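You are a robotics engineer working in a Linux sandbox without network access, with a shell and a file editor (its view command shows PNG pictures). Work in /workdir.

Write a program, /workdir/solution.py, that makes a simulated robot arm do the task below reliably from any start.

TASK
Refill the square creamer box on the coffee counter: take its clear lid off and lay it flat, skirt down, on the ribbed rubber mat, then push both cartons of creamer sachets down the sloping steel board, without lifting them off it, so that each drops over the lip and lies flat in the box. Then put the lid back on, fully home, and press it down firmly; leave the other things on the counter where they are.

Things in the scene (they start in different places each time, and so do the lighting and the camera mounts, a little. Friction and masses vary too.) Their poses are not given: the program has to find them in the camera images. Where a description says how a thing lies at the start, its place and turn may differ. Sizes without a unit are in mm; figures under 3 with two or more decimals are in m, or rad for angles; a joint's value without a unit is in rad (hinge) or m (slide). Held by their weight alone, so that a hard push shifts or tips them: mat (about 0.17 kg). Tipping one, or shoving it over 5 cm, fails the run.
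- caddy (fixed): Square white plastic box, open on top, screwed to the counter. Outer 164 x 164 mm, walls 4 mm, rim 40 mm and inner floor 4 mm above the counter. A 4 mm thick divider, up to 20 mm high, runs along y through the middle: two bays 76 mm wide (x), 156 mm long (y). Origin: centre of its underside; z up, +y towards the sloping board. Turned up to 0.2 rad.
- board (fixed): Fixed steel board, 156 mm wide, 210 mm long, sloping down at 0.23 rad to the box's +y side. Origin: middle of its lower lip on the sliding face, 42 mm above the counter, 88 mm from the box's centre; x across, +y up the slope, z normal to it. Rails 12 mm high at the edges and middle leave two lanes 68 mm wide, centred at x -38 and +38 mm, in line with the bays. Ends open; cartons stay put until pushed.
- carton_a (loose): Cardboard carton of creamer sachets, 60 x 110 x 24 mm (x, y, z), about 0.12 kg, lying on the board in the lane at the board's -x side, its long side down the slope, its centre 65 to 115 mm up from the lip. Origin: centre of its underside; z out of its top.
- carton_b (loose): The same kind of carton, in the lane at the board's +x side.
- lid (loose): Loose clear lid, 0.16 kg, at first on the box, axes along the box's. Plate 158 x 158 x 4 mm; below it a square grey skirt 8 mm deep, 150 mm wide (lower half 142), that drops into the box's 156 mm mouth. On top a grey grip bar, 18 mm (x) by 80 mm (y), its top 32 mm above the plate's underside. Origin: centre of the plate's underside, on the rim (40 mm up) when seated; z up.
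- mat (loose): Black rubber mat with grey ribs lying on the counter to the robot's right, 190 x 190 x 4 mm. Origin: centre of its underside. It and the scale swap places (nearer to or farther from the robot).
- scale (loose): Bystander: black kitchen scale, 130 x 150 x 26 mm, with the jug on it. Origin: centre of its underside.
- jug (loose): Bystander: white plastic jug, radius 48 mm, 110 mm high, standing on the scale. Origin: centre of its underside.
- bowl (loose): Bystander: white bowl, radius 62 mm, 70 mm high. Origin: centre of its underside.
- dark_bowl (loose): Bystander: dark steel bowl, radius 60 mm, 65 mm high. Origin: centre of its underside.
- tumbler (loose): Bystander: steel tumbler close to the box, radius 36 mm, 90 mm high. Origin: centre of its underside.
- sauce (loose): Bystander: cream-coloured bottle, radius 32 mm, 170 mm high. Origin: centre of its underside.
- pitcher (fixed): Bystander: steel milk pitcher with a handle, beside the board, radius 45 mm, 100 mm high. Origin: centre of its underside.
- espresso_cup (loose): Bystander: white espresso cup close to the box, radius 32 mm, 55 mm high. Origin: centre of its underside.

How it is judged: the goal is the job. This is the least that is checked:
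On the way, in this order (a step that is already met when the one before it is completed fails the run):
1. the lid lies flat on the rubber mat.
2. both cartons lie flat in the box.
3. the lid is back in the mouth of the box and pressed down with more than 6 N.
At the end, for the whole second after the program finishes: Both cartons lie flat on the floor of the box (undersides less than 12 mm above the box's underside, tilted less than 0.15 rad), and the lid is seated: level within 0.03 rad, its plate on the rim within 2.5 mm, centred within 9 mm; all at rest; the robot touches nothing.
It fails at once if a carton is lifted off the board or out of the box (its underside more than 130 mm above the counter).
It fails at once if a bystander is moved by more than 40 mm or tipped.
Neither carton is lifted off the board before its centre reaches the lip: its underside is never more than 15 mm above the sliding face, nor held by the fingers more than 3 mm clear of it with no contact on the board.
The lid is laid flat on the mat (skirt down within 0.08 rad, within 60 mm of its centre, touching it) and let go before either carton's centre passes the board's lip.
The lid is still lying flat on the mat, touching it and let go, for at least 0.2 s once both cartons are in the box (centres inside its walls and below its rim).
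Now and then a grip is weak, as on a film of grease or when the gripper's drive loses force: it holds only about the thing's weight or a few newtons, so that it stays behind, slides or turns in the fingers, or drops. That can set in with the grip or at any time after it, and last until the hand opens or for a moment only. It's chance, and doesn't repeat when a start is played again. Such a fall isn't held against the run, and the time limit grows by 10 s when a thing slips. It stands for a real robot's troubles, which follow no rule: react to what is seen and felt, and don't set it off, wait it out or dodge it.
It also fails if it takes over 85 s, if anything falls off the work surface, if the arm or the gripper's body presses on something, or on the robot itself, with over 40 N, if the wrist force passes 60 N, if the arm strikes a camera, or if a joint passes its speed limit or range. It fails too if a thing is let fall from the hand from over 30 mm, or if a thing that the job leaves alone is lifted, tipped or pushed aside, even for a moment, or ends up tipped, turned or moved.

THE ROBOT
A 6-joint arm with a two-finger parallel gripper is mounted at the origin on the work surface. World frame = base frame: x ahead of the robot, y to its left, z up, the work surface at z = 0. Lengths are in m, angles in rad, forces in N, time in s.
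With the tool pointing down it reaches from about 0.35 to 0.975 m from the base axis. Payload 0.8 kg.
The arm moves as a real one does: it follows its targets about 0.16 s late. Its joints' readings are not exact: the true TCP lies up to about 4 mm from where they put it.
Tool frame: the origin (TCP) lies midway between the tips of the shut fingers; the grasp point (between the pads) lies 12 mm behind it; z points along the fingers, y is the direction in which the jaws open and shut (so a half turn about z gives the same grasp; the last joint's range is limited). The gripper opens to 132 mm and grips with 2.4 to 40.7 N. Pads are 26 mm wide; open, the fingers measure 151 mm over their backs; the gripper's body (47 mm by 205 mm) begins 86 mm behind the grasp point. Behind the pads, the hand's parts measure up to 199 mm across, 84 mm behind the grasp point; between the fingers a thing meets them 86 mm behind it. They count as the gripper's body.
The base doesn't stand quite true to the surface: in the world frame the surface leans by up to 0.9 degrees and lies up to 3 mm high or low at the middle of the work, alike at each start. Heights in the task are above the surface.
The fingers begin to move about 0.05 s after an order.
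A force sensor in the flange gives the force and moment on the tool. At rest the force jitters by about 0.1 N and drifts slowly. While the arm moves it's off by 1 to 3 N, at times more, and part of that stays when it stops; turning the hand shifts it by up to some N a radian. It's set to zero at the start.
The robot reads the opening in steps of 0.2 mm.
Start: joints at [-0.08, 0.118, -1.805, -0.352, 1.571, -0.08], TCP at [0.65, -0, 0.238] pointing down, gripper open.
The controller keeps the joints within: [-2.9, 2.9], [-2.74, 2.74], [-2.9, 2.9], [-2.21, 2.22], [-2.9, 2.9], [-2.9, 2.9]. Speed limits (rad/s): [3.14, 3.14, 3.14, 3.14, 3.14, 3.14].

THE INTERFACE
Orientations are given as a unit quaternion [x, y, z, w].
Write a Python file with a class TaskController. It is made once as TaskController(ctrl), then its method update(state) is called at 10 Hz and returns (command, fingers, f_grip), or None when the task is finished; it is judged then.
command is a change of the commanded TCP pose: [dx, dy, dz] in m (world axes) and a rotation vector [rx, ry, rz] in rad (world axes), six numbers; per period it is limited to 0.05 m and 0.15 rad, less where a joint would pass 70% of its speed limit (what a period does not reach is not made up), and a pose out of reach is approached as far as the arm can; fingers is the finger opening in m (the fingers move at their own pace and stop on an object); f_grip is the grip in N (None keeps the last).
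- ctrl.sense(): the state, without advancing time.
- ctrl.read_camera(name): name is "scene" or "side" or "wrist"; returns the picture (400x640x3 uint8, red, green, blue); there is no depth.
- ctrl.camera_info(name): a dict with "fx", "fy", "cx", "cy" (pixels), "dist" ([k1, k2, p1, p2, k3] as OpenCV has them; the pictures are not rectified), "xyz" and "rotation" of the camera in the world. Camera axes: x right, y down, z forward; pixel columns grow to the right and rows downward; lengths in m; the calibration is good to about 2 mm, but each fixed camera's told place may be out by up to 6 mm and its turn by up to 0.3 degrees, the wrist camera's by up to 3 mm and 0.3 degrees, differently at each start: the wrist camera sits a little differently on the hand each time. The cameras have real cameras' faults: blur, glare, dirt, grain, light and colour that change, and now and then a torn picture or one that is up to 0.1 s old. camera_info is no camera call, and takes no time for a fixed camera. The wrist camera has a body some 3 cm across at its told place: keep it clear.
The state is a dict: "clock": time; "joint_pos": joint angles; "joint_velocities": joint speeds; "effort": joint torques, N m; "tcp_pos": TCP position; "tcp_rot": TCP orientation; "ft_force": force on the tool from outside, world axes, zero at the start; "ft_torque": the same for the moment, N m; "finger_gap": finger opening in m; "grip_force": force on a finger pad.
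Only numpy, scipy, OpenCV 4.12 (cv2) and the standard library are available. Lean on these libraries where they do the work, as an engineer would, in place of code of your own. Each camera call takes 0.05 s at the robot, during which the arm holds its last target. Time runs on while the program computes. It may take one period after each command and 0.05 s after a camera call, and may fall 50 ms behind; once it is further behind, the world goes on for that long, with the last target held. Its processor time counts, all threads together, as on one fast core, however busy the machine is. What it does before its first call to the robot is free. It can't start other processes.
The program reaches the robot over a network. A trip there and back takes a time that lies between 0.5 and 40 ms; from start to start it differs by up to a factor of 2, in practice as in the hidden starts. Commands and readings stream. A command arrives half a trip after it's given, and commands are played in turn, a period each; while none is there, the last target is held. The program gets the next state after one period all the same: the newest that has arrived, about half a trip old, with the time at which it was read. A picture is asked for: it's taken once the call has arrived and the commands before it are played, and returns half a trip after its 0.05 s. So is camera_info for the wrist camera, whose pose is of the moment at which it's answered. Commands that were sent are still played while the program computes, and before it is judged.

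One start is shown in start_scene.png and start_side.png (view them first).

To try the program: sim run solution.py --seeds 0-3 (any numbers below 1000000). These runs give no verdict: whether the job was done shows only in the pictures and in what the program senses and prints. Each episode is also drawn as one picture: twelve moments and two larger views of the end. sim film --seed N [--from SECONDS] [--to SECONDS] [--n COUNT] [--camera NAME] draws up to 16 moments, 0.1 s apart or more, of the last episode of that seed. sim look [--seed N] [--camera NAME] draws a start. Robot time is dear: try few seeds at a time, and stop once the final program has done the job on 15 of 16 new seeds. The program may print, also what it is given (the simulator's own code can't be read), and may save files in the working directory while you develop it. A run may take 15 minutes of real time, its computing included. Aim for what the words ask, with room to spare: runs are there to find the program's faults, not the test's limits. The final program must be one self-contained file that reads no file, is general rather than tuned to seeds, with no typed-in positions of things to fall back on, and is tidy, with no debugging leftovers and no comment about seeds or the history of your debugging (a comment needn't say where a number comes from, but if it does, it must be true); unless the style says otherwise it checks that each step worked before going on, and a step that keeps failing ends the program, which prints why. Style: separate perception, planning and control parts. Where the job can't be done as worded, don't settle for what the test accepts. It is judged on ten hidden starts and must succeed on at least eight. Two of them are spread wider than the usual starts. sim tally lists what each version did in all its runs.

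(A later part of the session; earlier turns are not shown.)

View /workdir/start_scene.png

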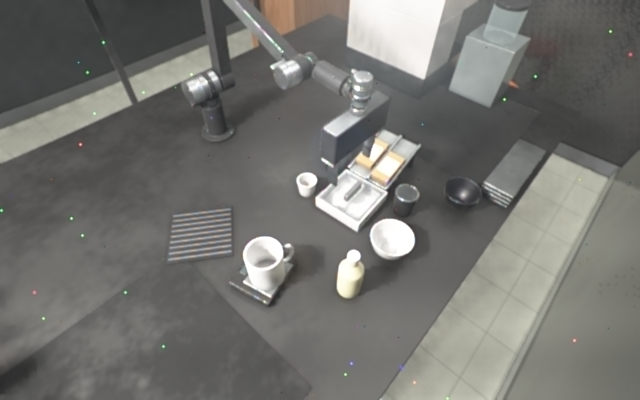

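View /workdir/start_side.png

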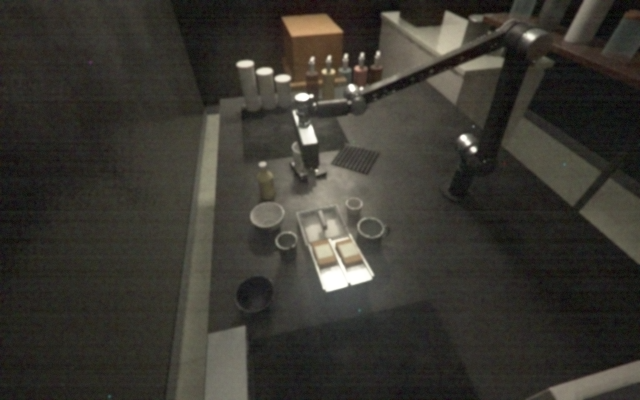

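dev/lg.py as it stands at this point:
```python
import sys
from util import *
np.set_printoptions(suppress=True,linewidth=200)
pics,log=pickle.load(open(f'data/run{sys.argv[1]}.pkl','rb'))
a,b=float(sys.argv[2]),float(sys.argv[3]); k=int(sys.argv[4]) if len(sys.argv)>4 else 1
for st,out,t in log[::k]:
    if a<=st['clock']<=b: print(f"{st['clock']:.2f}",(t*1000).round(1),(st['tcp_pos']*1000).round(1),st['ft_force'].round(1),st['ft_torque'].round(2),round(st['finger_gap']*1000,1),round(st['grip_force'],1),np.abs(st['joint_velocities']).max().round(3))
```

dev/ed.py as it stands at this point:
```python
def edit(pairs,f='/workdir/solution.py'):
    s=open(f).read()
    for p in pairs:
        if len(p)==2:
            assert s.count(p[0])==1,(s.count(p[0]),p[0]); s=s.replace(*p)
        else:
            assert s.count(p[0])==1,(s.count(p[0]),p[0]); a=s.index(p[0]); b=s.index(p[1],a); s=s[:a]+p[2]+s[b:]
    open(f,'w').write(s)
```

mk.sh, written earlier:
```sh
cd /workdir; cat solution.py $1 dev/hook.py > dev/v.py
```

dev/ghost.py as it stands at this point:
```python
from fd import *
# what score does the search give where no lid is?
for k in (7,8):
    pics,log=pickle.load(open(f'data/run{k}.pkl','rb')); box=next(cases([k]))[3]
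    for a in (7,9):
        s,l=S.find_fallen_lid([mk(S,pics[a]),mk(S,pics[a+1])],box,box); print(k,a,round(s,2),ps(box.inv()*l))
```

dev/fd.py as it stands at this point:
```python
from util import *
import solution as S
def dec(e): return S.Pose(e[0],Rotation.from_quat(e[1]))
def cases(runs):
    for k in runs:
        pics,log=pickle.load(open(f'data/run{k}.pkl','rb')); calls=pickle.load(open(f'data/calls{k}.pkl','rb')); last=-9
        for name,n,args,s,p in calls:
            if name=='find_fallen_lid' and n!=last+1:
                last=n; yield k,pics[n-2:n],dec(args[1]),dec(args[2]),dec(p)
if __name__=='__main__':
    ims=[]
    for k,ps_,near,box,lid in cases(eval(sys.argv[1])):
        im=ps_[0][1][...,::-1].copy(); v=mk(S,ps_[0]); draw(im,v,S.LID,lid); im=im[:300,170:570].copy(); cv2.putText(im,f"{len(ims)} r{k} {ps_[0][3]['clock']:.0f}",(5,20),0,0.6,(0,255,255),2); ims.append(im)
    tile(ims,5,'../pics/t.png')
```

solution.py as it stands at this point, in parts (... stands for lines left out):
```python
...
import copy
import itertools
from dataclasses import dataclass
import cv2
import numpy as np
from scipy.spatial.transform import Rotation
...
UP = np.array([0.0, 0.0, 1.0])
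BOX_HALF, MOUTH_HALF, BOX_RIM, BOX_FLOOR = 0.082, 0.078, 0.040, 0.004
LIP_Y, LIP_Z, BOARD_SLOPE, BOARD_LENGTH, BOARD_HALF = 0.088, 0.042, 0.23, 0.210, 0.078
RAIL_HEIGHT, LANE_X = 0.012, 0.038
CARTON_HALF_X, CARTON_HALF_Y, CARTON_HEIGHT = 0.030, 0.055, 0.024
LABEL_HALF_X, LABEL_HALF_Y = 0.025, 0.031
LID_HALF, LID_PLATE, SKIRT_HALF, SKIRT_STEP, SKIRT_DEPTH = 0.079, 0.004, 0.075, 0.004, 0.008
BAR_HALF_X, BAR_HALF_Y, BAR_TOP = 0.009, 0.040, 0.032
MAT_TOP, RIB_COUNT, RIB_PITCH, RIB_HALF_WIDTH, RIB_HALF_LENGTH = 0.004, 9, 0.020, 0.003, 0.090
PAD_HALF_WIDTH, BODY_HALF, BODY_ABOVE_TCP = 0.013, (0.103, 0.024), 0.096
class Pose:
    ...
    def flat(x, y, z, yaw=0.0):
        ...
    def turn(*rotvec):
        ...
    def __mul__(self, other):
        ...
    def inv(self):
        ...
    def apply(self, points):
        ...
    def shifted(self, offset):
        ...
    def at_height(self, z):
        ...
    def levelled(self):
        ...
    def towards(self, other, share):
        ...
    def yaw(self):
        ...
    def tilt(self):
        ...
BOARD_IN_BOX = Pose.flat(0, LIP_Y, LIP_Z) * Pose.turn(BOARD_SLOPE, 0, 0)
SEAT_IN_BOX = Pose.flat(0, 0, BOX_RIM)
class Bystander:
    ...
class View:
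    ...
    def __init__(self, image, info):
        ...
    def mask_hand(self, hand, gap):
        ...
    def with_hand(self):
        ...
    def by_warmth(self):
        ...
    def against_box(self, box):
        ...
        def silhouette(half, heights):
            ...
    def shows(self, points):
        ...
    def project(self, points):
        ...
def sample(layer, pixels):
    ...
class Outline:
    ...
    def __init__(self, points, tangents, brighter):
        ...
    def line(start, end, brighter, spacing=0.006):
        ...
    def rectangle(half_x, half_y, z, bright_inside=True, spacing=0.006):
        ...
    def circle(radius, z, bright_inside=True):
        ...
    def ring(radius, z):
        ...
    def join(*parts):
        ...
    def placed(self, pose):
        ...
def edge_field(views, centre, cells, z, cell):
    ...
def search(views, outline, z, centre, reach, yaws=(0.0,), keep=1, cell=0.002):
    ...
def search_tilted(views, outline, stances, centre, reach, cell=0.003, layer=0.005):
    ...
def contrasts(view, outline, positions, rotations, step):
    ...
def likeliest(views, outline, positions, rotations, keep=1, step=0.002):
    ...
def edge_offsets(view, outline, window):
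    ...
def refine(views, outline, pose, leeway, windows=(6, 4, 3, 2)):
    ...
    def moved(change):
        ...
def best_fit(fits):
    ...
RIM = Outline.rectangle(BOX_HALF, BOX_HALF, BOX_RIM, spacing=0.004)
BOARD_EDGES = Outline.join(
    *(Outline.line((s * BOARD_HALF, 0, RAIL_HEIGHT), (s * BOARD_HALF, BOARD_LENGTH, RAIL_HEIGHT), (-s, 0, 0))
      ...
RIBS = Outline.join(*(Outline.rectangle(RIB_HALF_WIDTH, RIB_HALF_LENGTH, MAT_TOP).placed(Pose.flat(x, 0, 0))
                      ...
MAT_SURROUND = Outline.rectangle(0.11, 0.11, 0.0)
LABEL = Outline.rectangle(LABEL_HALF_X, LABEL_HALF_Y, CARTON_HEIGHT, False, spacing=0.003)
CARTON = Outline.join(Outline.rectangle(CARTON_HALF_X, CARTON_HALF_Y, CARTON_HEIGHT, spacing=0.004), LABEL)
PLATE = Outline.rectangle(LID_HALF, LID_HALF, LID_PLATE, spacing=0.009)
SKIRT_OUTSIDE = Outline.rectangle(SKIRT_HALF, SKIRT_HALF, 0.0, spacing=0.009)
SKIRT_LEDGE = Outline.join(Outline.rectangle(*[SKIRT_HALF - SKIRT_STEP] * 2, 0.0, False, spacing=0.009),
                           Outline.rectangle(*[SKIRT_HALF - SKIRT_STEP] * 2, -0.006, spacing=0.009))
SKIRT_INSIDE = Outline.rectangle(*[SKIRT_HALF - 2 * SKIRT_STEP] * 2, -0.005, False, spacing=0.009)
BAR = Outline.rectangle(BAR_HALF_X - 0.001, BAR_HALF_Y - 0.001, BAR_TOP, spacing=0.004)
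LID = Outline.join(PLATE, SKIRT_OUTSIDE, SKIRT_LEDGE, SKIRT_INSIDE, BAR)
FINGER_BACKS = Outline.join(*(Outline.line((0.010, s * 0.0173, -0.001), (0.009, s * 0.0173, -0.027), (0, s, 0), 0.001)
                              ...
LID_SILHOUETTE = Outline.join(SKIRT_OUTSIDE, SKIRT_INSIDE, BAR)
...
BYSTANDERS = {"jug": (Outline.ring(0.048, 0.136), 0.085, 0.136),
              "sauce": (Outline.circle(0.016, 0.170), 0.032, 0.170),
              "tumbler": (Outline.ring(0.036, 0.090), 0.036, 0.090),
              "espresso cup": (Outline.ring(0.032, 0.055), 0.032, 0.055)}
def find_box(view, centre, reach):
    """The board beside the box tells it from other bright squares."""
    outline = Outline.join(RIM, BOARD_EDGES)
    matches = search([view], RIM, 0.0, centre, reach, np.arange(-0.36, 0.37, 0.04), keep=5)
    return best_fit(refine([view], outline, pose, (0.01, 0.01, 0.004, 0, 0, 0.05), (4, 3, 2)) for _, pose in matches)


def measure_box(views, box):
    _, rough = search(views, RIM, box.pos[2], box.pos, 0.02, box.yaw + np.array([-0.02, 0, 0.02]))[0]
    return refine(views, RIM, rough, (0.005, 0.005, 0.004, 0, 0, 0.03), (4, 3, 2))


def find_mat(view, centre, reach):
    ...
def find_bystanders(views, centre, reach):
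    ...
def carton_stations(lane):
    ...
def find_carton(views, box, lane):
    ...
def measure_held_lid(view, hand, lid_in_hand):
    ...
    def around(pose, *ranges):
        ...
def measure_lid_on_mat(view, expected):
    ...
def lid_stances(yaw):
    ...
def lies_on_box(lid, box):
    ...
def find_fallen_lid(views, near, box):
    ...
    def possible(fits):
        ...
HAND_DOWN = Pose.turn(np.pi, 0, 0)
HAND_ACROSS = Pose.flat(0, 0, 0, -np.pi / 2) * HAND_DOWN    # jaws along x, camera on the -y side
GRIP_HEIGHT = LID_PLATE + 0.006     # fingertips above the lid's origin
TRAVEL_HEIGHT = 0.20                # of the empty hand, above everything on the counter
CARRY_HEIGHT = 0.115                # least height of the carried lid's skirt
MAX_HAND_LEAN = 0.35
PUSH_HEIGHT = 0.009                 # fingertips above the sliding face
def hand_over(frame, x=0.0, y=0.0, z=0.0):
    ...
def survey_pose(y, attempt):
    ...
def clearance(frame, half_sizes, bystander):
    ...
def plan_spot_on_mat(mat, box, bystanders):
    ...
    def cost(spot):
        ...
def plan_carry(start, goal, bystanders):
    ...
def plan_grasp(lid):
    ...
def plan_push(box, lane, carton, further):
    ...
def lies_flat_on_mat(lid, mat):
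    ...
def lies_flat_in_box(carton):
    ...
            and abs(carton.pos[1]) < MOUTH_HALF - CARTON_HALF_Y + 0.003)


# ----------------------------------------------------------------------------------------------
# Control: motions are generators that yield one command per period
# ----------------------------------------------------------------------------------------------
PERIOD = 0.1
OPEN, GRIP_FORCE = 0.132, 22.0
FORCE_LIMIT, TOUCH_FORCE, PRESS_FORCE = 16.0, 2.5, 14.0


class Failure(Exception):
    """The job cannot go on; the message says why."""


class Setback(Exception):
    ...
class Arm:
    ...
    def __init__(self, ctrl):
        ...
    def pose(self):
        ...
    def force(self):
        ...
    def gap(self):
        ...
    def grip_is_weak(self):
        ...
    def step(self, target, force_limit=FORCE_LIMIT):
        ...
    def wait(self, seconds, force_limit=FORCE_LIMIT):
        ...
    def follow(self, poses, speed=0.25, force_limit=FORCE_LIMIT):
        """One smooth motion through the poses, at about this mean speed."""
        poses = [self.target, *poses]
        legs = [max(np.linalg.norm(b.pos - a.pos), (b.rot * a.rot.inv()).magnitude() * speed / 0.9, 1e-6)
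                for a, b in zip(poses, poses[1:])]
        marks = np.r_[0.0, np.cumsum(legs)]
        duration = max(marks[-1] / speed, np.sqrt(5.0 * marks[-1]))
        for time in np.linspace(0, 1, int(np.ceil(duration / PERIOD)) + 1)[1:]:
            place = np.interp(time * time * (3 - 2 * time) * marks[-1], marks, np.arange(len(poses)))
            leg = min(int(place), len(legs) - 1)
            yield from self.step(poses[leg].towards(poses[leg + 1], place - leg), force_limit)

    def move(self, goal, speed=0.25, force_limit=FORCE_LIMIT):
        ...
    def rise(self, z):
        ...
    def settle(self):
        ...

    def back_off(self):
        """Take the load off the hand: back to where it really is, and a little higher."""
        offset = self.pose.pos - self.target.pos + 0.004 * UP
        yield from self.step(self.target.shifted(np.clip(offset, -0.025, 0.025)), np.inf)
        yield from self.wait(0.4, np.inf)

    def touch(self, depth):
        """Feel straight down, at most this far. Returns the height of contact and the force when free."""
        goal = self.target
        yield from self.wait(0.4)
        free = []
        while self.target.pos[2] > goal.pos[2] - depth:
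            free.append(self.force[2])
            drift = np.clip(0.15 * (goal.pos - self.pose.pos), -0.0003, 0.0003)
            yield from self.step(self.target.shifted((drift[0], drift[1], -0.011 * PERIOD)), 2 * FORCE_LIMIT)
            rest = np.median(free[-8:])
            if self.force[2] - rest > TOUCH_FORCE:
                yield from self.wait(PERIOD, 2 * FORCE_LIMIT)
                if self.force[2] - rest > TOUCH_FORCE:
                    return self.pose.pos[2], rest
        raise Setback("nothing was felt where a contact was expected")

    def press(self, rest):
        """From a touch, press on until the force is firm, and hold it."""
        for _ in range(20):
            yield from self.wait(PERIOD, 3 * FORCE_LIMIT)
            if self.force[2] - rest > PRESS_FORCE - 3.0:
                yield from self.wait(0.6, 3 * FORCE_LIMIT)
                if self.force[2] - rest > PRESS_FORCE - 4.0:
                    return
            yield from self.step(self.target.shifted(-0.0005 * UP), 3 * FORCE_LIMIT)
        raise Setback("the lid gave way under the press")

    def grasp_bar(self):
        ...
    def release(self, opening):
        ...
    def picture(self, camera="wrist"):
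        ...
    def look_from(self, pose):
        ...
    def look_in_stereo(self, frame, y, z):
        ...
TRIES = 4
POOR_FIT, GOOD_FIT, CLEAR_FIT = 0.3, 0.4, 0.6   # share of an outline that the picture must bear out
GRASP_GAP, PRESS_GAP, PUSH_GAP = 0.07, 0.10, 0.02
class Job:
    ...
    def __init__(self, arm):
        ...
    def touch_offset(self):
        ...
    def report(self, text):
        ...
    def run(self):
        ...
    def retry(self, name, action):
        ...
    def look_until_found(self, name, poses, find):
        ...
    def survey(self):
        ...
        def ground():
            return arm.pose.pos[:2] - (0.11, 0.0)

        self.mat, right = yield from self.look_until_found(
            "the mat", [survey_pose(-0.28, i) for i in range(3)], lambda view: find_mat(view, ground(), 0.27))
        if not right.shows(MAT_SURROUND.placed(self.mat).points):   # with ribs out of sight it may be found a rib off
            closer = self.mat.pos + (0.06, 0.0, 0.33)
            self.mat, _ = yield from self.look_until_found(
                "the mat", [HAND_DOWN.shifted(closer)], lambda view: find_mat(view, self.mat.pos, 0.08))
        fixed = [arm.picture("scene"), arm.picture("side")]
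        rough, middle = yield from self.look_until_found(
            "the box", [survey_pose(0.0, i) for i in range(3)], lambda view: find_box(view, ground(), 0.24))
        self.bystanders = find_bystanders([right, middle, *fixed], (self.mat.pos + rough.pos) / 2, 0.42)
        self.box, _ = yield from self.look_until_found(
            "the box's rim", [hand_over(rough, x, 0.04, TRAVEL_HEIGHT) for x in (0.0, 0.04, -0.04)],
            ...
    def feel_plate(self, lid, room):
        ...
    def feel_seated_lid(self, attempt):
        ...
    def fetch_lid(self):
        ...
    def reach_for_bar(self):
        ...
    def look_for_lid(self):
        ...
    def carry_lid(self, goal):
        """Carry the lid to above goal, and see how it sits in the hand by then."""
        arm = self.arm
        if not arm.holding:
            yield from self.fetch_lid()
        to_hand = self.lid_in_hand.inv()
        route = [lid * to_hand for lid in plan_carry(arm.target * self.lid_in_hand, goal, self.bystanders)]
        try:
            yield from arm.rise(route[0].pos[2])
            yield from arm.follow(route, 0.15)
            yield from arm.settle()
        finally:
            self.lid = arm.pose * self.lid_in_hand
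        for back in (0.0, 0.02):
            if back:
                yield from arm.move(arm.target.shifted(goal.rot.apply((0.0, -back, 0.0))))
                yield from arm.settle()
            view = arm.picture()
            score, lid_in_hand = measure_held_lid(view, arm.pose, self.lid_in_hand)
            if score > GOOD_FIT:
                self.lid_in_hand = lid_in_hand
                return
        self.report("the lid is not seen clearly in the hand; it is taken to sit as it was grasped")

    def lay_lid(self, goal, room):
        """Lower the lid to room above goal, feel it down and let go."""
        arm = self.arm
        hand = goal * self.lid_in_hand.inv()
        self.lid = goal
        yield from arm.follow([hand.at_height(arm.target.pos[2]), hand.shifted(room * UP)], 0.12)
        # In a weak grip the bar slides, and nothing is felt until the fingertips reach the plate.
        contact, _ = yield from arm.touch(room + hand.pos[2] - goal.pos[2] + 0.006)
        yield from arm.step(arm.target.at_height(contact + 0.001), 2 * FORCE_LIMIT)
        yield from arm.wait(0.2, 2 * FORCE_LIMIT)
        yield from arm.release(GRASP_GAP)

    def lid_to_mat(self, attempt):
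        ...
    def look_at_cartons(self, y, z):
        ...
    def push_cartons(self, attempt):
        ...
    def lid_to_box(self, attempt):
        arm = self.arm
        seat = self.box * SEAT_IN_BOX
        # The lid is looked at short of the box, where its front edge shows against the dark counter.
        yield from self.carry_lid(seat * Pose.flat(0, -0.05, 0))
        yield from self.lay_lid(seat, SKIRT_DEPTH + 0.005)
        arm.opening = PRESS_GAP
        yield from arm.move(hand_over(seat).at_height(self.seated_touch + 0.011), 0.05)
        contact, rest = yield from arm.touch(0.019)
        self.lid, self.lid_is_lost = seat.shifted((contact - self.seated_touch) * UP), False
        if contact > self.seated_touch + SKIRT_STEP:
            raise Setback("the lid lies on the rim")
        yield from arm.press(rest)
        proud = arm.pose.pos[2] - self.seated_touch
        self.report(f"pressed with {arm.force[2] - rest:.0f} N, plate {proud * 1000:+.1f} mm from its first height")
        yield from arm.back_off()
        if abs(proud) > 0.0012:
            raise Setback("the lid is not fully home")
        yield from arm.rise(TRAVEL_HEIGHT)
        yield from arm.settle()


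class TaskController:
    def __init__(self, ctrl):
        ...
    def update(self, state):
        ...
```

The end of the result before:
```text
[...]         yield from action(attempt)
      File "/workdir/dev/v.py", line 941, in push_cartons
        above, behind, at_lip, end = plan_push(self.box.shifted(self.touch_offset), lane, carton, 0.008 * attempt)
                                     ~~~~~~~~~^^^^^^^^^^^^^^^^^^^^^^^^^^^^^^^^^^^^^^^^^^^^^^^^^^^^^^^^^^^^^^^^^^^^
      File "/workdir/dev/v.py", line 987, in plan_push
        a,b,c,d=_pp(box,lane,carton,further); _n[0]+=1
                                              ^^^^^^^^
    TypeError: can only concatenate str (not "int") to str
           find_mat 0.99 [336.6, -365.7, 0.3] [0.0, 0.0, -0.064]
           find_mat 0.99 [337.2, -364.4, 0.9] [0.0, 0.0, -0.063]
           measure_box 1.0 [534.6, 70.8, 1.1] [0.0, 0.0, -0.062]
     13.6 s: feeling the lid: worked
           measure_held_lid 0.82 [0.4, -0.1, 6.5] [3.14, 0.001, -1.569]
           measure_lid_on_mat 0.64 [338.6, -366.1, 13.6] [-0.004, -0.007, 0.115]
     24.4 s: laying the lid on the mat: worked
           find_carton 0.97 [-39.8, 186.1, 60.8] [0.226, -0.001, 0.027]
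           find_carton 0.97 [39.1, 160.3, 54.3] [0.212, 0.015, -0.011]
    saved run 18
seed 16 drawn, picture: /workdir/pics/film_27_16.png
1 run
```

```bash
cd /workdir/dev; python3 lg.py 17 57.5 64.3 | cut -c1-130; python3 - <<'E'
from fd import *
pics,log=pickle.load(open('data/run17.pkl','rb')); calls=pickle.load(open('data/calls17.pkl','rb'))
ims=[]
for name,n,a,s,p in calls:
    if name=='measure_held_lid':
        v=mk(S,pics[n-1]); im=cv2.resize(pics[n-1][1][...,::-1],None,fx=1.5,fy=1.5); draw(im,v,S.LID,v.hand*dec(p),k=1.5); ims.append(im)
tile(ims,2,'../pics/t.png')
E
```

View /workdir/pics/t.png

```text
57.59 [477.2 -27.1  49.8] [474.4 -26.9  45.1] [ 2.2 -4.1  1.4] [ 0.05 -0.16 -0.01] 99.9 0.7 0.094
57.69 [477.2 -27.1  49.8] [473.2 -26.7  44.8] [ 1.2 -4.1  0.8] [ 0.06 -0.03 -0.02] 99.9 0.3 0.046
57.79 [472.6 -26.4  48.8] [472.6 -26.4  44.8] [ 1.  -3.5 -0. ] [ 0.08  0.07 -0.01] 99.9 0.0 0.03
57.89 [472.6 -26.4  48.8] [473.8 -26.5  46.5] [ 1.1 -4.   0.1] [ 0.08  0.05 -0.01] 99.9 0.0 0.042
57.99 [472.6 -26.4  48.8] [474.2 -26.4  48.6] [ 0.8 -4.  -0.2] [ 0.1   0.06 -0.03] 99.9 0.0 0.048
58.09 [472.6 -26.4  48.8] [475.5 -26.7  50.8] [ 0.6 -3.6 -0.1] [ 0.09  0.06 -0.01] 99.9 0.0 0.021
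58.19 [472.6 -26.4  48.8] [475.4 -26.7  51.1] [ 0.7 -4.  -0.4] [ 0.1   0.07 -0.02] 99.9 0.0 0.011
58.29 [473.2 -26.5  50.3] [475.8 -26.7  51.5] [ 0.4 -3.4 -0.4] [ 0.1   0.05 -0.03] 99.9 0.0 0.02
58.39 [473.9 -26.6  51.7] [474.  -26.3  50.2] [ 0.6 -3.4 -0.4] [ 0.09  0.07 -0.01] 96.6 0.0 0.021
58.49 [473.9 -26.6  51.7] [474.3 -26.4  50.8] [ 0.6 -3.6 -0. ] [ 0.09  0.06 -0.03] 79.3 0.0 0.02
58.59 [473.9 -26.6  51.7] [473.6 -26.3  51.1] [ 0.2 -4.  -0.3] [ 0.1   0.06 -0.03] 71.2 0.0 0.052
58.69 [473.9 -26.6  51.7] [473.2 -26.3  51.1] [ 0.6 -3.8 -0.1] [ 0.1   0.07 -0.01] 70.2 0.0 0.007
58.79 [473.9 -26.6  51.7] [473.  -26.2  51. ] [ 0.6 -3.9  0.3] [ 0.1   0.07 -0.01] 66.7 0.0 0.016
58.89 [473.9 -26.6  51.7] [473.  -26.2  51. ] [ 1.  -3.6 -0.4] [ 0.1   0.08 -0.01] 49.3 0.0 0.015
58.99 [473.9 -26.6  51.7] [472.5 -26.3  50.6] [ 0.3 -4.3 -0.4] [ 0.1   0.13 -0.02] 29.1 0.2 0.046
59.09 [473.9 -26.6  51.7] [472.3 -25.9  50.4] [ 0.5 -3.7 -1.5] [0.09 0.15 0.  ] 17.8 21.9 0.156
59.19 [473.9 -26.6  54.8] [472.1 -26.   50.3] [ 0.9 -3.8 -1.5] [ 0.09  0.08 -0.01] 17.8 21.9 0.015
59.29 [473.9 -26.6  60.6] [472.  -26.1  50.3] [ 1.1 -3.9 -1.9] [ 0.09  0.   -0.01] 17.8 21.9 0.047
59.39 [473.9 -26.6  63.7] [470.7 -26.2  51. ] [ 0.9 -3.5 -2.2] [ 0.08  0.07 -0.01] 17.8 21.9 0.1
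59.49 [473.9 -26.6  68.8] [470.1 -26.2  54.6] [-0.1 -3.8 -2. ] [ 0.11  0.09 -0.02] 17.8 21.9 0.114
59.59 [473.9 -26.6  81.6] [471.8 -26.5  60.1] [ 0.7 -3.8 -2.3] [ 0.09  0.04 -0.03] 17.8 21.9 0.132
59.69 [473.9 -26.6  98.3] [472.2 -26.5  65.4] [ 0.4 -3.4 -1.8] [ 0.1   0.05 -0.03] 17.8 21.9 0.245
59.79 [473.9 -26.6 115. ] [471.8 -26.6  74.4] [ 0.1 -2.5 -3.6] [ 0.1   0.07 -0.02] 17.8 21.9 0.369
59.89 [473.9 -26.6 127.9] [472.7 -26.7  88.8] [ 0.9 -2.5 -2.4] [ 0.08  0.05 -0.02] 17.8 21.9 0.462
59.99 [473.9 -26.6 133. ] [473.2 -26.8 104.9] [ 0.2 -4.2 -2. ] [ 0.08  0.07 -0.01] 17.8 21.9 0.452
60.09 [473.2 -30.3 133. ] [473.8 -26.9 119.3] [-0.6 -4.6 -2.1] [ 0.09  0.07 -0.03] 17.8 21.9 0.331
60.19 [471.5 -39.4 133. ] [474.  -27.  128.6] [ 0.9 -3.6 -1.1] [ 0.08  0.06 -0.01] 17.8 21.9 0.181
60.29 [469.3 -51.2 133. ] [473.2 -26.9 131.5] [ 0.7 -3.2 -1.9] [ 0.09  0.07 -0.01] 17.8 21.9 0.102
60.39 [467.1 -63.  133. ] [472.1 -27.7 131.8] [-0.5 -1.5 -2.1] [ 0.21  0.09 -0.01] 17.8 21.9 0.273
60.49 [465.4 -72.1 133. ] [470.9 -43.6 133.4] [-0.2 -3.3 -0.9] [ 0.07  0.06 -0.  ] 17.8 21.9 0.357
60.59 [464.7 -75.8 133. ] [469.2 -57.7 134. ] [ 0.9 -2.9 -1. ] [ 0.09  0.07 -0.01] 17.8 21.9 0.361
60.69 [464.7 -75.8 133. ] [466.8 -73.8 135. ] [ 0.8 -4.6 -2.1] [-0.18  0.13 -0.01] 17.8 21.9 0.214
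60.79 [464.7 -75.8 133. ] [466.7 -75.9 135.2] [ 0.7 -3.4 -2.2] [ 0.11  0.08 -0.02] 17.8 21.9 0.219
60.89 [464.7 -75.8 133. ] [466.9 -76.  135.3] [ 1.6 -3.8 -1.6] [0.09 0.08 0.01] 17.8 21.9 0.094
60.99 [464.7 -75.8 133. ] [466.2 -78.4 135.4] [ 1.1 -3.  -1.8] [ 0.08  0.07 -0.02] 17.8 21.9 0.09
61.09 [465. -73. 133.] [466.3 -78.  135.4] [ 0.6 -3.3 -1.4] [ 0.09  0.06 -0.02] 17.8 21.9 0.058
61.37 [466.  -65.3 133. ] [465.1 -76.3 133.6] [ 0.7 -3.2 -1.8] [ 0.07  0.06 -0.01] 17.8 21.9 0.047
61.47 [467.5 -53.8 133. ] [464.6 -76.4 133.3] [ 1.1 -4.1 -1. ] [-0.01  0.09 -0.  ] 17.8 21.9 0.082
61.57 [469.3 -39.7 133. ] [465.5 -69.6 133. ] [ 0.7 -3.9 -0.7] [ 0.09  0.05 -0.01] 17.8 21.9 0.164
61.67 [471.1 -25.5 131.3] [466.8 -60.4 133.2] [ 0.5 -4.7 -1.7] [ 0.03  0.06 -0.01] 17.8 21.9 0.234
61.77 [471.1 -25.5 114.8] [468.4 -47.  133.2] [ 0.6 -4.2 -1.1] [ 0.1   0.07 -0.02] 17.8 21.9 0.286
61.87 [471.1 -25.5  98.9] [470.5 -33.5 133.1] [-0.2 -2.6 -1.8] [ 0.1   0.12 -0.02] 17.8 21.9 0.291
61.97 [471.1 -25.5  84.6] [474.  -19.2 125.9] [ 0.5 -1.4 -0.1] [ 0.19  0.03 -0.02] 17.8 13.4 0.803
62.07 [471.1 -25.5  73.1] [471.4 -19.2 109.1] [-0.1 -1.3 -0.7] [ 0.07  0.11 -0.02] 17.8 22.0 0.392
62.17 [471.1 -25.5  65.3] [471.6 -21.3  95.2] [ 0.2 -3.4 -1.2] [ 0.03  0.05 -0.01] 17.8 22.0 0.434
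62.27 [471.1 -25.5  62.5] [471.7 -21.   82.6] [ 0.4 -3.3 -1.6] [ 0.07  0.06 -0.01] 17.8 22.0 0.338
62.37 [471.1 -25.5  62.5] [471.  -22.1  72.6] [ 0.6 -3.4 -2. ] [ 0.05  0.07 -0.02] 17.8 22.0 0.254
62.47 [471.1 -25.5  62.5] [471.5 -22.7  67.1] [ 0.1 -3.5 -1.8] [ 0.07  0.07 -0.01] 17.8 22.0 0.125
62.57 [471.1 -25.5  62.5] [473.3 -23.1  66. ] [ 0.8 -4.5 -0.3] [0.1  0.07 0.01] 17.8 22.0 0.127
62.67 [471.1 -25.5  62.5] [473.7 -23.6  65.6] [-0.2 -3.9  1.1] [0.27 0.22 0.04] 17.8 22.0 0.029
62.77 [470.8 -25.8  61.4] [473.8 -23.8  65.3] [-0.6 -3.9  2.4] [0.4  0.31 0.04] 17.8 22.0 0.026
62.87 [470.5 -26.   60.3] [473.7 -24.2  65. ] [ 0.8 -3.8  2.4] [0.4  0.09 0.01] 17.8 22.0 0.024
62.97 [470.2 -26.1  59.2] [473.3 -24.9  64. ] [ 0.4 -3.2  2.7] [ 0.38 -0.05 -0.03] 17.8 22.0 0.041
63.07 [470.  -26.   58.1] [472.1 -25.9  62.3] [ 1.7 -3.9  3.1] [ 0.35  0.01 -0.01] 17.8 22.0 0.126
63.17 [470.3 -25.7  57. ] [467.8 -28.9  58.1] [ 0.4 -2.7 -1.2] [0.07 0.02 0.09] 17.8 22.0 0.322
63.27 [470.6 -25.4  55.9] [467.6 -30.   57. ] [ 1.1 -3.3  0.5] [-0.04  0.2  -0.  ] 17.8 22.0 0.042
63.37 [470.9 -25.1  54.8] [468.  -30.1  56.4] [-0.4 -3.2  1.4] [-0.17  0.61 -0.03] 17.8 22.0 0.047
63.47 [471.2 -24.8  53.7] [468.8 -29.9  56. ] [-1.4 -4.   3.5] [-0.22  0.88 -0.05] 17.8 22.0 0.058
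63.57 [471.5 -24.5  52.6] [469.  -28.6  54.6] [-1.9 -4.3  3.2] [-0.24  0.92 -0.02] 17.8 22.1 0.031
63.67 [471.5 -24.5  52.6] [469.1 -28.6  54.3] [-12.8  -2.4  16.4] [ 0.05  3.08 -0.04] 18.0 22.2 0.008
63.77 [471.5 -24.5  55.2] [469.1 -28.6  54.2] [-19.   -2.1  23.9] [ 0.19  4.4  -0.06] 18.0 22.2 0.047
63.87 [469.2 -28.6  58.2] [469.2 -28.6  54.2] [-20.6  -2.4  25.4] [ 0.2   4.66 -0.06] 18.0 22.2 0.007
63.97 [469.2 -28.6  58.2] [469.1 -28.6  54.3] [-15.1  -3.4  18.1] [ 0.01  3.51 -0.05] 18.0 22.2 0.027
64.07 [469.2 -28.6  58.2] [469.1 -28.6  54.6] [-1.3 -3.6  2.6] [-0.17  0.81  0.01] 18.0 22.1 0.076
64.17 [469.2 -28.6  58.2] [469.  -28.7  55.3] [ 0.8 -3.7  0.6] [-0.17  0.46 -0.01] 17.8 22.0 0.032
64.27 [469.2 -28.6  58.2] [468.8 -28.6  55.9] [ 0.9 -4.3 -0.3] [-0.2   0.21 -0.  ] 17.8 22.0 0.019
```

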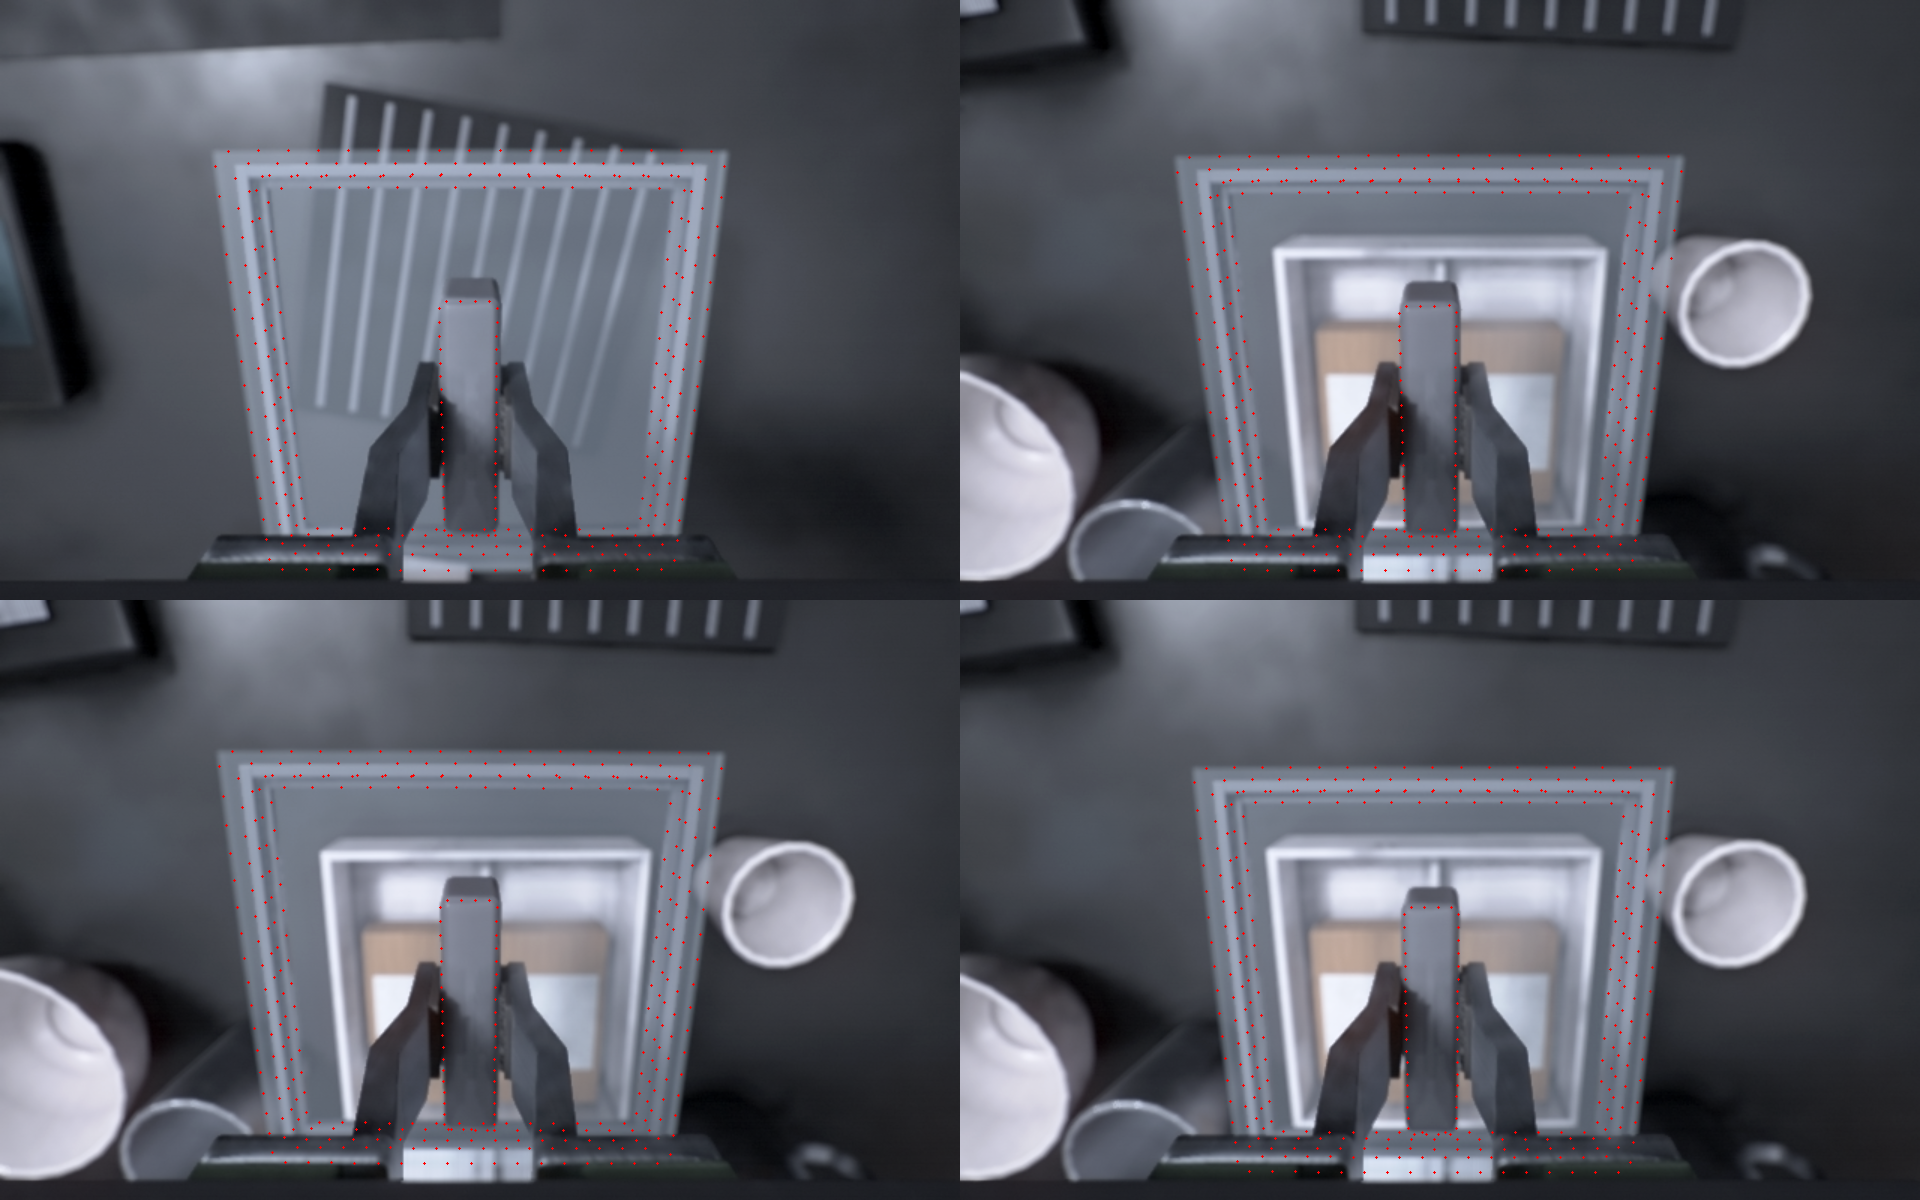

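```bash
cd /workdir/dev; python3 - <<'E'
from ed import edit
edit([
('OPEN, GRIP_FORCE = 0.132, 22.0','OPEN, GRIP_FORCE = 0.132, 34.0'),
('        """One smooth motion through','        poses = [self.target','''        """One smooth motion through the poses, at about this mean speed.

        With the lid in the hand it starts and ends more softly, as the play in the joints jolts the grip.
        """
'''),
('        duration = max(marks','            leg = min','''        duration = max(marks[-1] / speed, np.sqrt((11.0 if self.holding else 5.0) * marks[-1]))
        t = np.linspace(0, 1, int(np.ceil(duration / PERIOD)) + 1)[1:]
        progress = t ** 3 * (10 - 15 * t + 6 * t ** 2) if self.holding else t ** 2 * (3 - 2 * t)
        for place in np.interp(progress * marks[-1], marks, np.arange(len(poses))):
'''),
('    def touch(self','    def press(','''    def touch(self, depth):
        """Feel straight down, at most this far. Returns the height of contact and the force when free."""
        goal = self.target
        yield from self.wait(0.3)
        free = []
        for _ in range(8):
            free.append(self.force[2])
            yield from self.wait(PERIOD)
            if np.linalg.norm((goal.pos - self.pose.pos)[:2]) < 0.0015:
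                break
        while self.target.pos[2] > goal.pos[2] - depth:
            free.append(self.force[2])
            drift = np.clip(0.15 * (goal.pos - self.pose.pos), -0.0003, 0.0003)
            yield from self.step(self.target.shifted((drift[0], drift[1], -0.011 * PERIOD)), CONTACT_LIMIT)
            rest = np.median(free)
            if TOUCH_FORCE < self.force[2] - rest < 3 * TOUCH_FORCE:
                yield from self.wait(PERIOD, CONTACT_LIMIT)     # so that a spike is not taken for a contact
            if self.force[2] - rest > TOUCH_FORCE:
                return self.pose.pos[2], rest
        raise Setback("nothing was felt where a contact was expected")

'''),
('FORCE_LIMIT, TOUCH_FORCE, PRESS_FORCE = 16.0, 2.5, 14.0','''TOUCH_FORCE, PRESS_FORCE = 2.5, 11.0
FORCE_LIMIT, CONTACT_LIMIT = 16.0, 36.0     # a motion stops at this force: in free space, and in a meant contact'''),
('> PRESS_FORCE - 3.0','> PRESS_FORCE'),
('> PRESS_FORCE - 4.0','> PRESS_FORCE - 1.0'),
('''        yield from arm.follow([hand.at_height(arm.target.pos[2]), hand.shifted(room * UP)], 0.12)
''','''        yield from arm.move(hand.at_height(arm.target.pos[2]))
        yield from arm.move(hand.shifted(room * UP), 0.12)
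'''),
('SKIRT_DEPTH + 0.005)','SKIRT_DEPTH + 0.007)'),
('arm.follow(route, 0.15)','arm.follow(route, 0.14)'),
])
s=open('/workdir/solution.py').read()
s=s.replace('2 * FORCE_LIMIT','CONTACT_LIMIT').replace('3 * FORCE_LIMIT','CONTACT_LIMIT')
open('/workdir/solution.py','w').write(s)
E
sed -i 's/_n\b/_cnt/g' f2.py; cd ..;  sh dev/mk.sh dev/f2.py; sim run dev/v.py --seeds 16; sh dev/mk.sh; sim run dev/v.py --seeds 17-20 | grep -v find_carton
cat > dev/ins.py <<'E'
from fd import *
# lid offset from the seat (box frame) as the skirt passes the rim, from sensed pose x measured in-hand pose
for k in eval(sys.argv[1]):
    pics,log=pickle.load(open(f'data/run{k}.pkl','rb')); calls=pickle.load(open(f'data/calls{k}.pkl','rb'))
    box=dec([c for c in calls if c[0]=='measure_box'][-1][4]); h=[c for c in calls if c[0]=='measure_held_lid'][-1]; ih=dec(h[4]); t0=pics[h[1]-1][3]['clock']; out=[]
    for st,o,t in log:
        if st['clock']>t0 and st['finger_gap']<.0185:
            l=box.inv()*S.Pose(st['tcp_pos'],Rotation.from_quat(st['tcp_rot']))*ih
            if l.pos[2]<.049: out.append(np.r_[l.pos*1000,l.yaw*75].round(1))
    g=[st['grip_force'] for st,o,t in log if abs(st['finger_gap']-.018)<.0005]
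    print(k,[o.tolist() for o in out[:8:2]],'min grip',np.round(sorted(g)[:3],1))
E
cd dev; python3 ins.py '[12,13,14,15,19,20,21,22,23]'
```

```text
seed 16: ran (76.86 s, 1.27 s of it while the program computed)
  peaks (forces smoothed over 0.04 s; joint_speed as a share of its limit): {'wrist_N': 13.63, 'joint_speed': 0.47}
  printed:
           find_mat 0.99 [336.6, -365.7, 0.3] [0.0, 0.0, -0.064]
           find_mat 0.99 [337.2, -364.4, 0.8] [0.0, 0.0, -0.063]
           measure_box 1.0 [534.6, 70.7, 1.1] [0.0, 0.0, -0.062]
     13.7 s: feeling the lid: worked
           measure_held_lid 0.82 [0.3, -0.1, 6.5] [3.14, 0.001, -1.569]
           measure_lid_on_mat 0.69 [338.8, -366.1, 13.6] [-0.005, -0.002, 0.115]
     25.4 s: laying the lid on the mat: worked
           find_carton 0.97 [-39.8, 186.0, 61.0] [0.222, -0.007, 0.026]
           find_carton 0.97 [39.2, 160.2, 54.8] [0.215, 0.009, -0.011]
           find_carton 0.96 [-41.3, 36.8, 21.4] [0.393, 0.029, 0.007]
           find_carton 0.96 [40.3, 20.8, 0.5] [-0.014, -0.013, -0.004]
     45.8 s: pushing the cartons in: a carton does not lie flat in the box
           find_carton 0.96 [-41.0, 36.4, 20.7] [0.36, 0.028, 0.007]
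           find_carton 0.96 [40.4, 21.3, 0.3] [0.006, -0.018, -0.003]
           find_carton 0.96 [-40.7, 17.2, 1.1] [-0.017, 0.043, 0.001]
           find_carton 0.97 [40.0, 20.5, 0.8] [-0.019, -0.007, -0.005]
           measure_box 1.0 [534.8, 70.9, -0.8] [0.0, 0.0, -0.062]
     56.4 s: pushing the cartons in: worked
           measure_held_lid 0.68 [-0.8, -0.2, 8.6] [3.141, 0.0, -1.57]
     73.5 s: pressed with 12 N, plate -0.3 mm from its first height
     75.5 s: putting the lid back: worked
     75.5 s: done
    saved run 19
seed 16 drawn, picture: /workdir/pics/film_28_16.png
1 run
seed 17: ran (63.12 s, 0.94 s of it while the program computed)
  peaks (forces smoothed over 0.04 s; joint_speed as a share of its limit): {'wrist_N': 16.09, 'joint_speed': 0.44}
  printed:
           find_mat 1.0 [574.6, -343.8, 1.5] [0.0, 0.0, -0.19]
           measure_box 1.0 [532.0, 15.3, 1.6] [0.0, 0.0, -0.056]
     10.9 s: feeling the lid: worked
           measure_held_lid 0.82 [0.2, -0.1, 6.6] [3.139, 0.001, -1.568]
           measure_lid_on_mat 0.69 [587.1, -365.4, 14.8] [-0.002, -0.003, -0.012]
     22.6 s: laying the lid on the mat: worked
           measure_box 0.99 [532.7, 15.5, -0.6] [0.0, 0.0, -0.056]
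     43.6 s: pushing the cartons in: worked
           measure_held_lid 0.7 [-0.3, -0.1, 9.7] [3.136, 0.001, -1.568]
     59.8 s: pressed with 15 N, plate -0.1 mm from its first height
     61.8 s: putting the lid back: worked
     61.8 s: done
    saved run 22
seed 18: ran (65.22 s, 0.93 s of it while the program computed)
  peaks (forces smoothed over 0.04 s; joint_speed as a share of its limit): {'wrist_N': 14.68, 'joint_speed': 0.48}
  printed:
           find_mat 0.99 [576.4, -247.2, 0.4] [0.0, 0.0, 0.068]
           measure_box 1.0 [529.6, 86.5, 1.6] [0.0, 0.0, -0.169]
     11.3 s: feeling the lid: worked
     13.5 s: laying the lid on the mat: the grip is weak, so the lid was put back
           measure_held_lid 0.63 [-0.6, 0.9, 8.7] [-3.136, 0.002, -1.565]
           measure_lid_on_mat 0.68 [588.3, -237.9, 13.8] [0.006, -0.017, -0.108]
     25.2 s: laying the lid on the mat: worked
           measure_box 0.97 [529.7, 85.8, 0.5] [0.0, 0.0, -0.169]
     46.2 s: pushing the cartons in: worked
           measure_held_lid 0.61 [-0.4, 0.8, 7.3] [-3.14, -0.0, -1.569]
     61.9 s: pressed with 13 N, plate +0.1 mm from its first height
     63.9 s: putting the lid back: worked
     63.9 s: done
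    saved run 23
seed 19: ran (63.86 s, 1.02 s of it while the program computed)
  peaks (forces smoothed over 0.04 s; joint_speed as a share of its limit): {'wrist_N': 15.79, 'joint_speed': 0.4}
  printed:
           find_mat 0.99 [358.5, -313.4, -3.9] [0.0, 0.0, 0.155]
           find_mat 0.99 [358.8, -313.7, -1.7] [0.0, 0.0, 0.156]
           measure_box 1.0 [534.1, -77.5, 0.5] [0.0, 0.0, -0.18]
     13.6 s: feeling the lid: worked
           measure_held_lid 0.81 [-0.3, -1.4, 7.9] [3.136, 0.002, -1.568]
           measure_lid_on_mat 0.63 [360.4, -316.0, 11.8] [-0.009, 0.004, -0.021]
     24.6 s: laying the lid on the mat: worked
           measure_box 1.0 [534.4, -77.3, -2.1] [0.0, 0.0, -0.181]
     44.9 s: pushing the cartons in: worked
           measure_held_lid 0.74 [-1.7, -1.5, 10.2] [3.139, 0.001, -1.569]
     60.5 s: pressed with 14 N, plate -0.2 mm from its first height
     62.5 s: putting the lid back: worked
     62.5 s: done
    saved run 20
seed 20: ran (65.12 s, 1.07 s of it while the program computed)
  peaks (forces smoothed over 0.04 s; joint_speed as a share of its limit): {'wrist_N': 14.57, 'joint_speed': 0.45}
  printed:
           find_mat 0.97 [348.7, -283.9, 0.3] [0.0, 0.0, -0.45]
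           find_mat 0.99 [349.3, -282.8, 0.1] [0.0, 0.0, -0.451]
           measure_box 1.0 [607.1, 33.1, 1.6] [0.0, 0.0, 0.01]
     13.5 s: feeling the lid: worked
           measure_held_lid 0.81 [1.3, 0.3, 7.2] [3.139, 0.002, -1.571]
           measure_lid_on_mat 0.64 [351.3, -283.8, 12.3] [0.001, -0.009, -0.273]
     25.7 s: laying the lid on the mat: worked
           measure_box 1.0 [607.3, 33.4, -1.6] [0.0, 0.0, 0.01]
     45.4 s: pushing the cartons in: worked
           measure_held_lid 0.64 [-0.5, 0.3, 9.8] [3.14, -0.0, -1.571]
     62.1 s: pressed with 12 N, plate -0.3 mm from its first height
     63.8 s: putting the lid back: worked
     63.8 s: done
    saved run 21
seed 17 drawn, picture: /workdir/pics/film_32_17.png
seed 18 drawn, picture: /workdir/pics/film_32_18.png
seed 19 drawn, picture: /workdir/pics/film_32_19.png
seed 20 drawn, picture: /workdir/pics/film_32_20.png
4 run
12 [[-0.1, 0.3, 48.2, -0.0], [0.0, 0.3, 46.1, -0.0], [0.1, 0.3, 43.9, -0.0], [0.1, 0.2, 41.8, -0.0]] min grip [22. 22. 22.]
13 [[-0.1, 0.9, 48.3, -0.0], [-0.1, 0.9, 46.1, -0.0], [-0.1, 1.0, 43.9, -0.0], [-0.0, 0.9, 41.7, 0.0]] min grip [22. 22. 22.]
14 [[0.0, -1.0, 48.2, -0.1], [0.1, -1.0, 46.0, -0.1], [0.2, -1.0, 43.9, -0.1], [0.2, -1.1, 41.7, -0.2]] min grip [22. 22. 22.]
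15 [[0.0, -0.7, 48.2, -0.0], [-0.1, -0.5, 45.9, -0.0], [-0.1, -0.4, 43.7, -0.0], [-0.1, -0.2, 41.5, -0.0]] min grip [22. 22. 22.]
19 [[-0.2, 0.4, 48.1, -0.0], [-0.2, 0.5, 45.9, -0.0], [-0.1, 0.5, 43.7, -0.0], [-0.1, 0.5, 41.5, -0.0]] min grip [34. 34. 34.]
20 [[-0.0, 0.3, 48.1, -0.0], [-0.0, 0.3, 45.9, -0.0], [-0.0, 0.3, 43.7, -0.0], [0.2, -0.2, 41.8, -0.2]] min grip [33.9 33.9 33.9]
21 [[-0.1, -0.1, 48.1, -0.0], [-0.1, -0.1, 45.9, -0.0], [-0.0, -0.1, 43.7, -0.0], [-0.0, -0.1, 41.5, -0.0]] min grip [34. 34. 34.]
22 [[-0.0, -0.3, 48.0, -0.1], [-0.0, -0.3, 45.9, -0.1], [0.0, -0.3, 43.7, -0.1], [-0.0, -0.0, 41.5, -0.1]] min grip [34. 34. 34.]
23 [[-0.2, 0.3, 48.1, -0.0], [-0.2, 0.3, 45.9, -0.0], [-0.1, 0.3, 43.7, -0.0], [-0.1, 0.3, 41.5, -0.0]] min grip [10.9 10.9 10.9]
```

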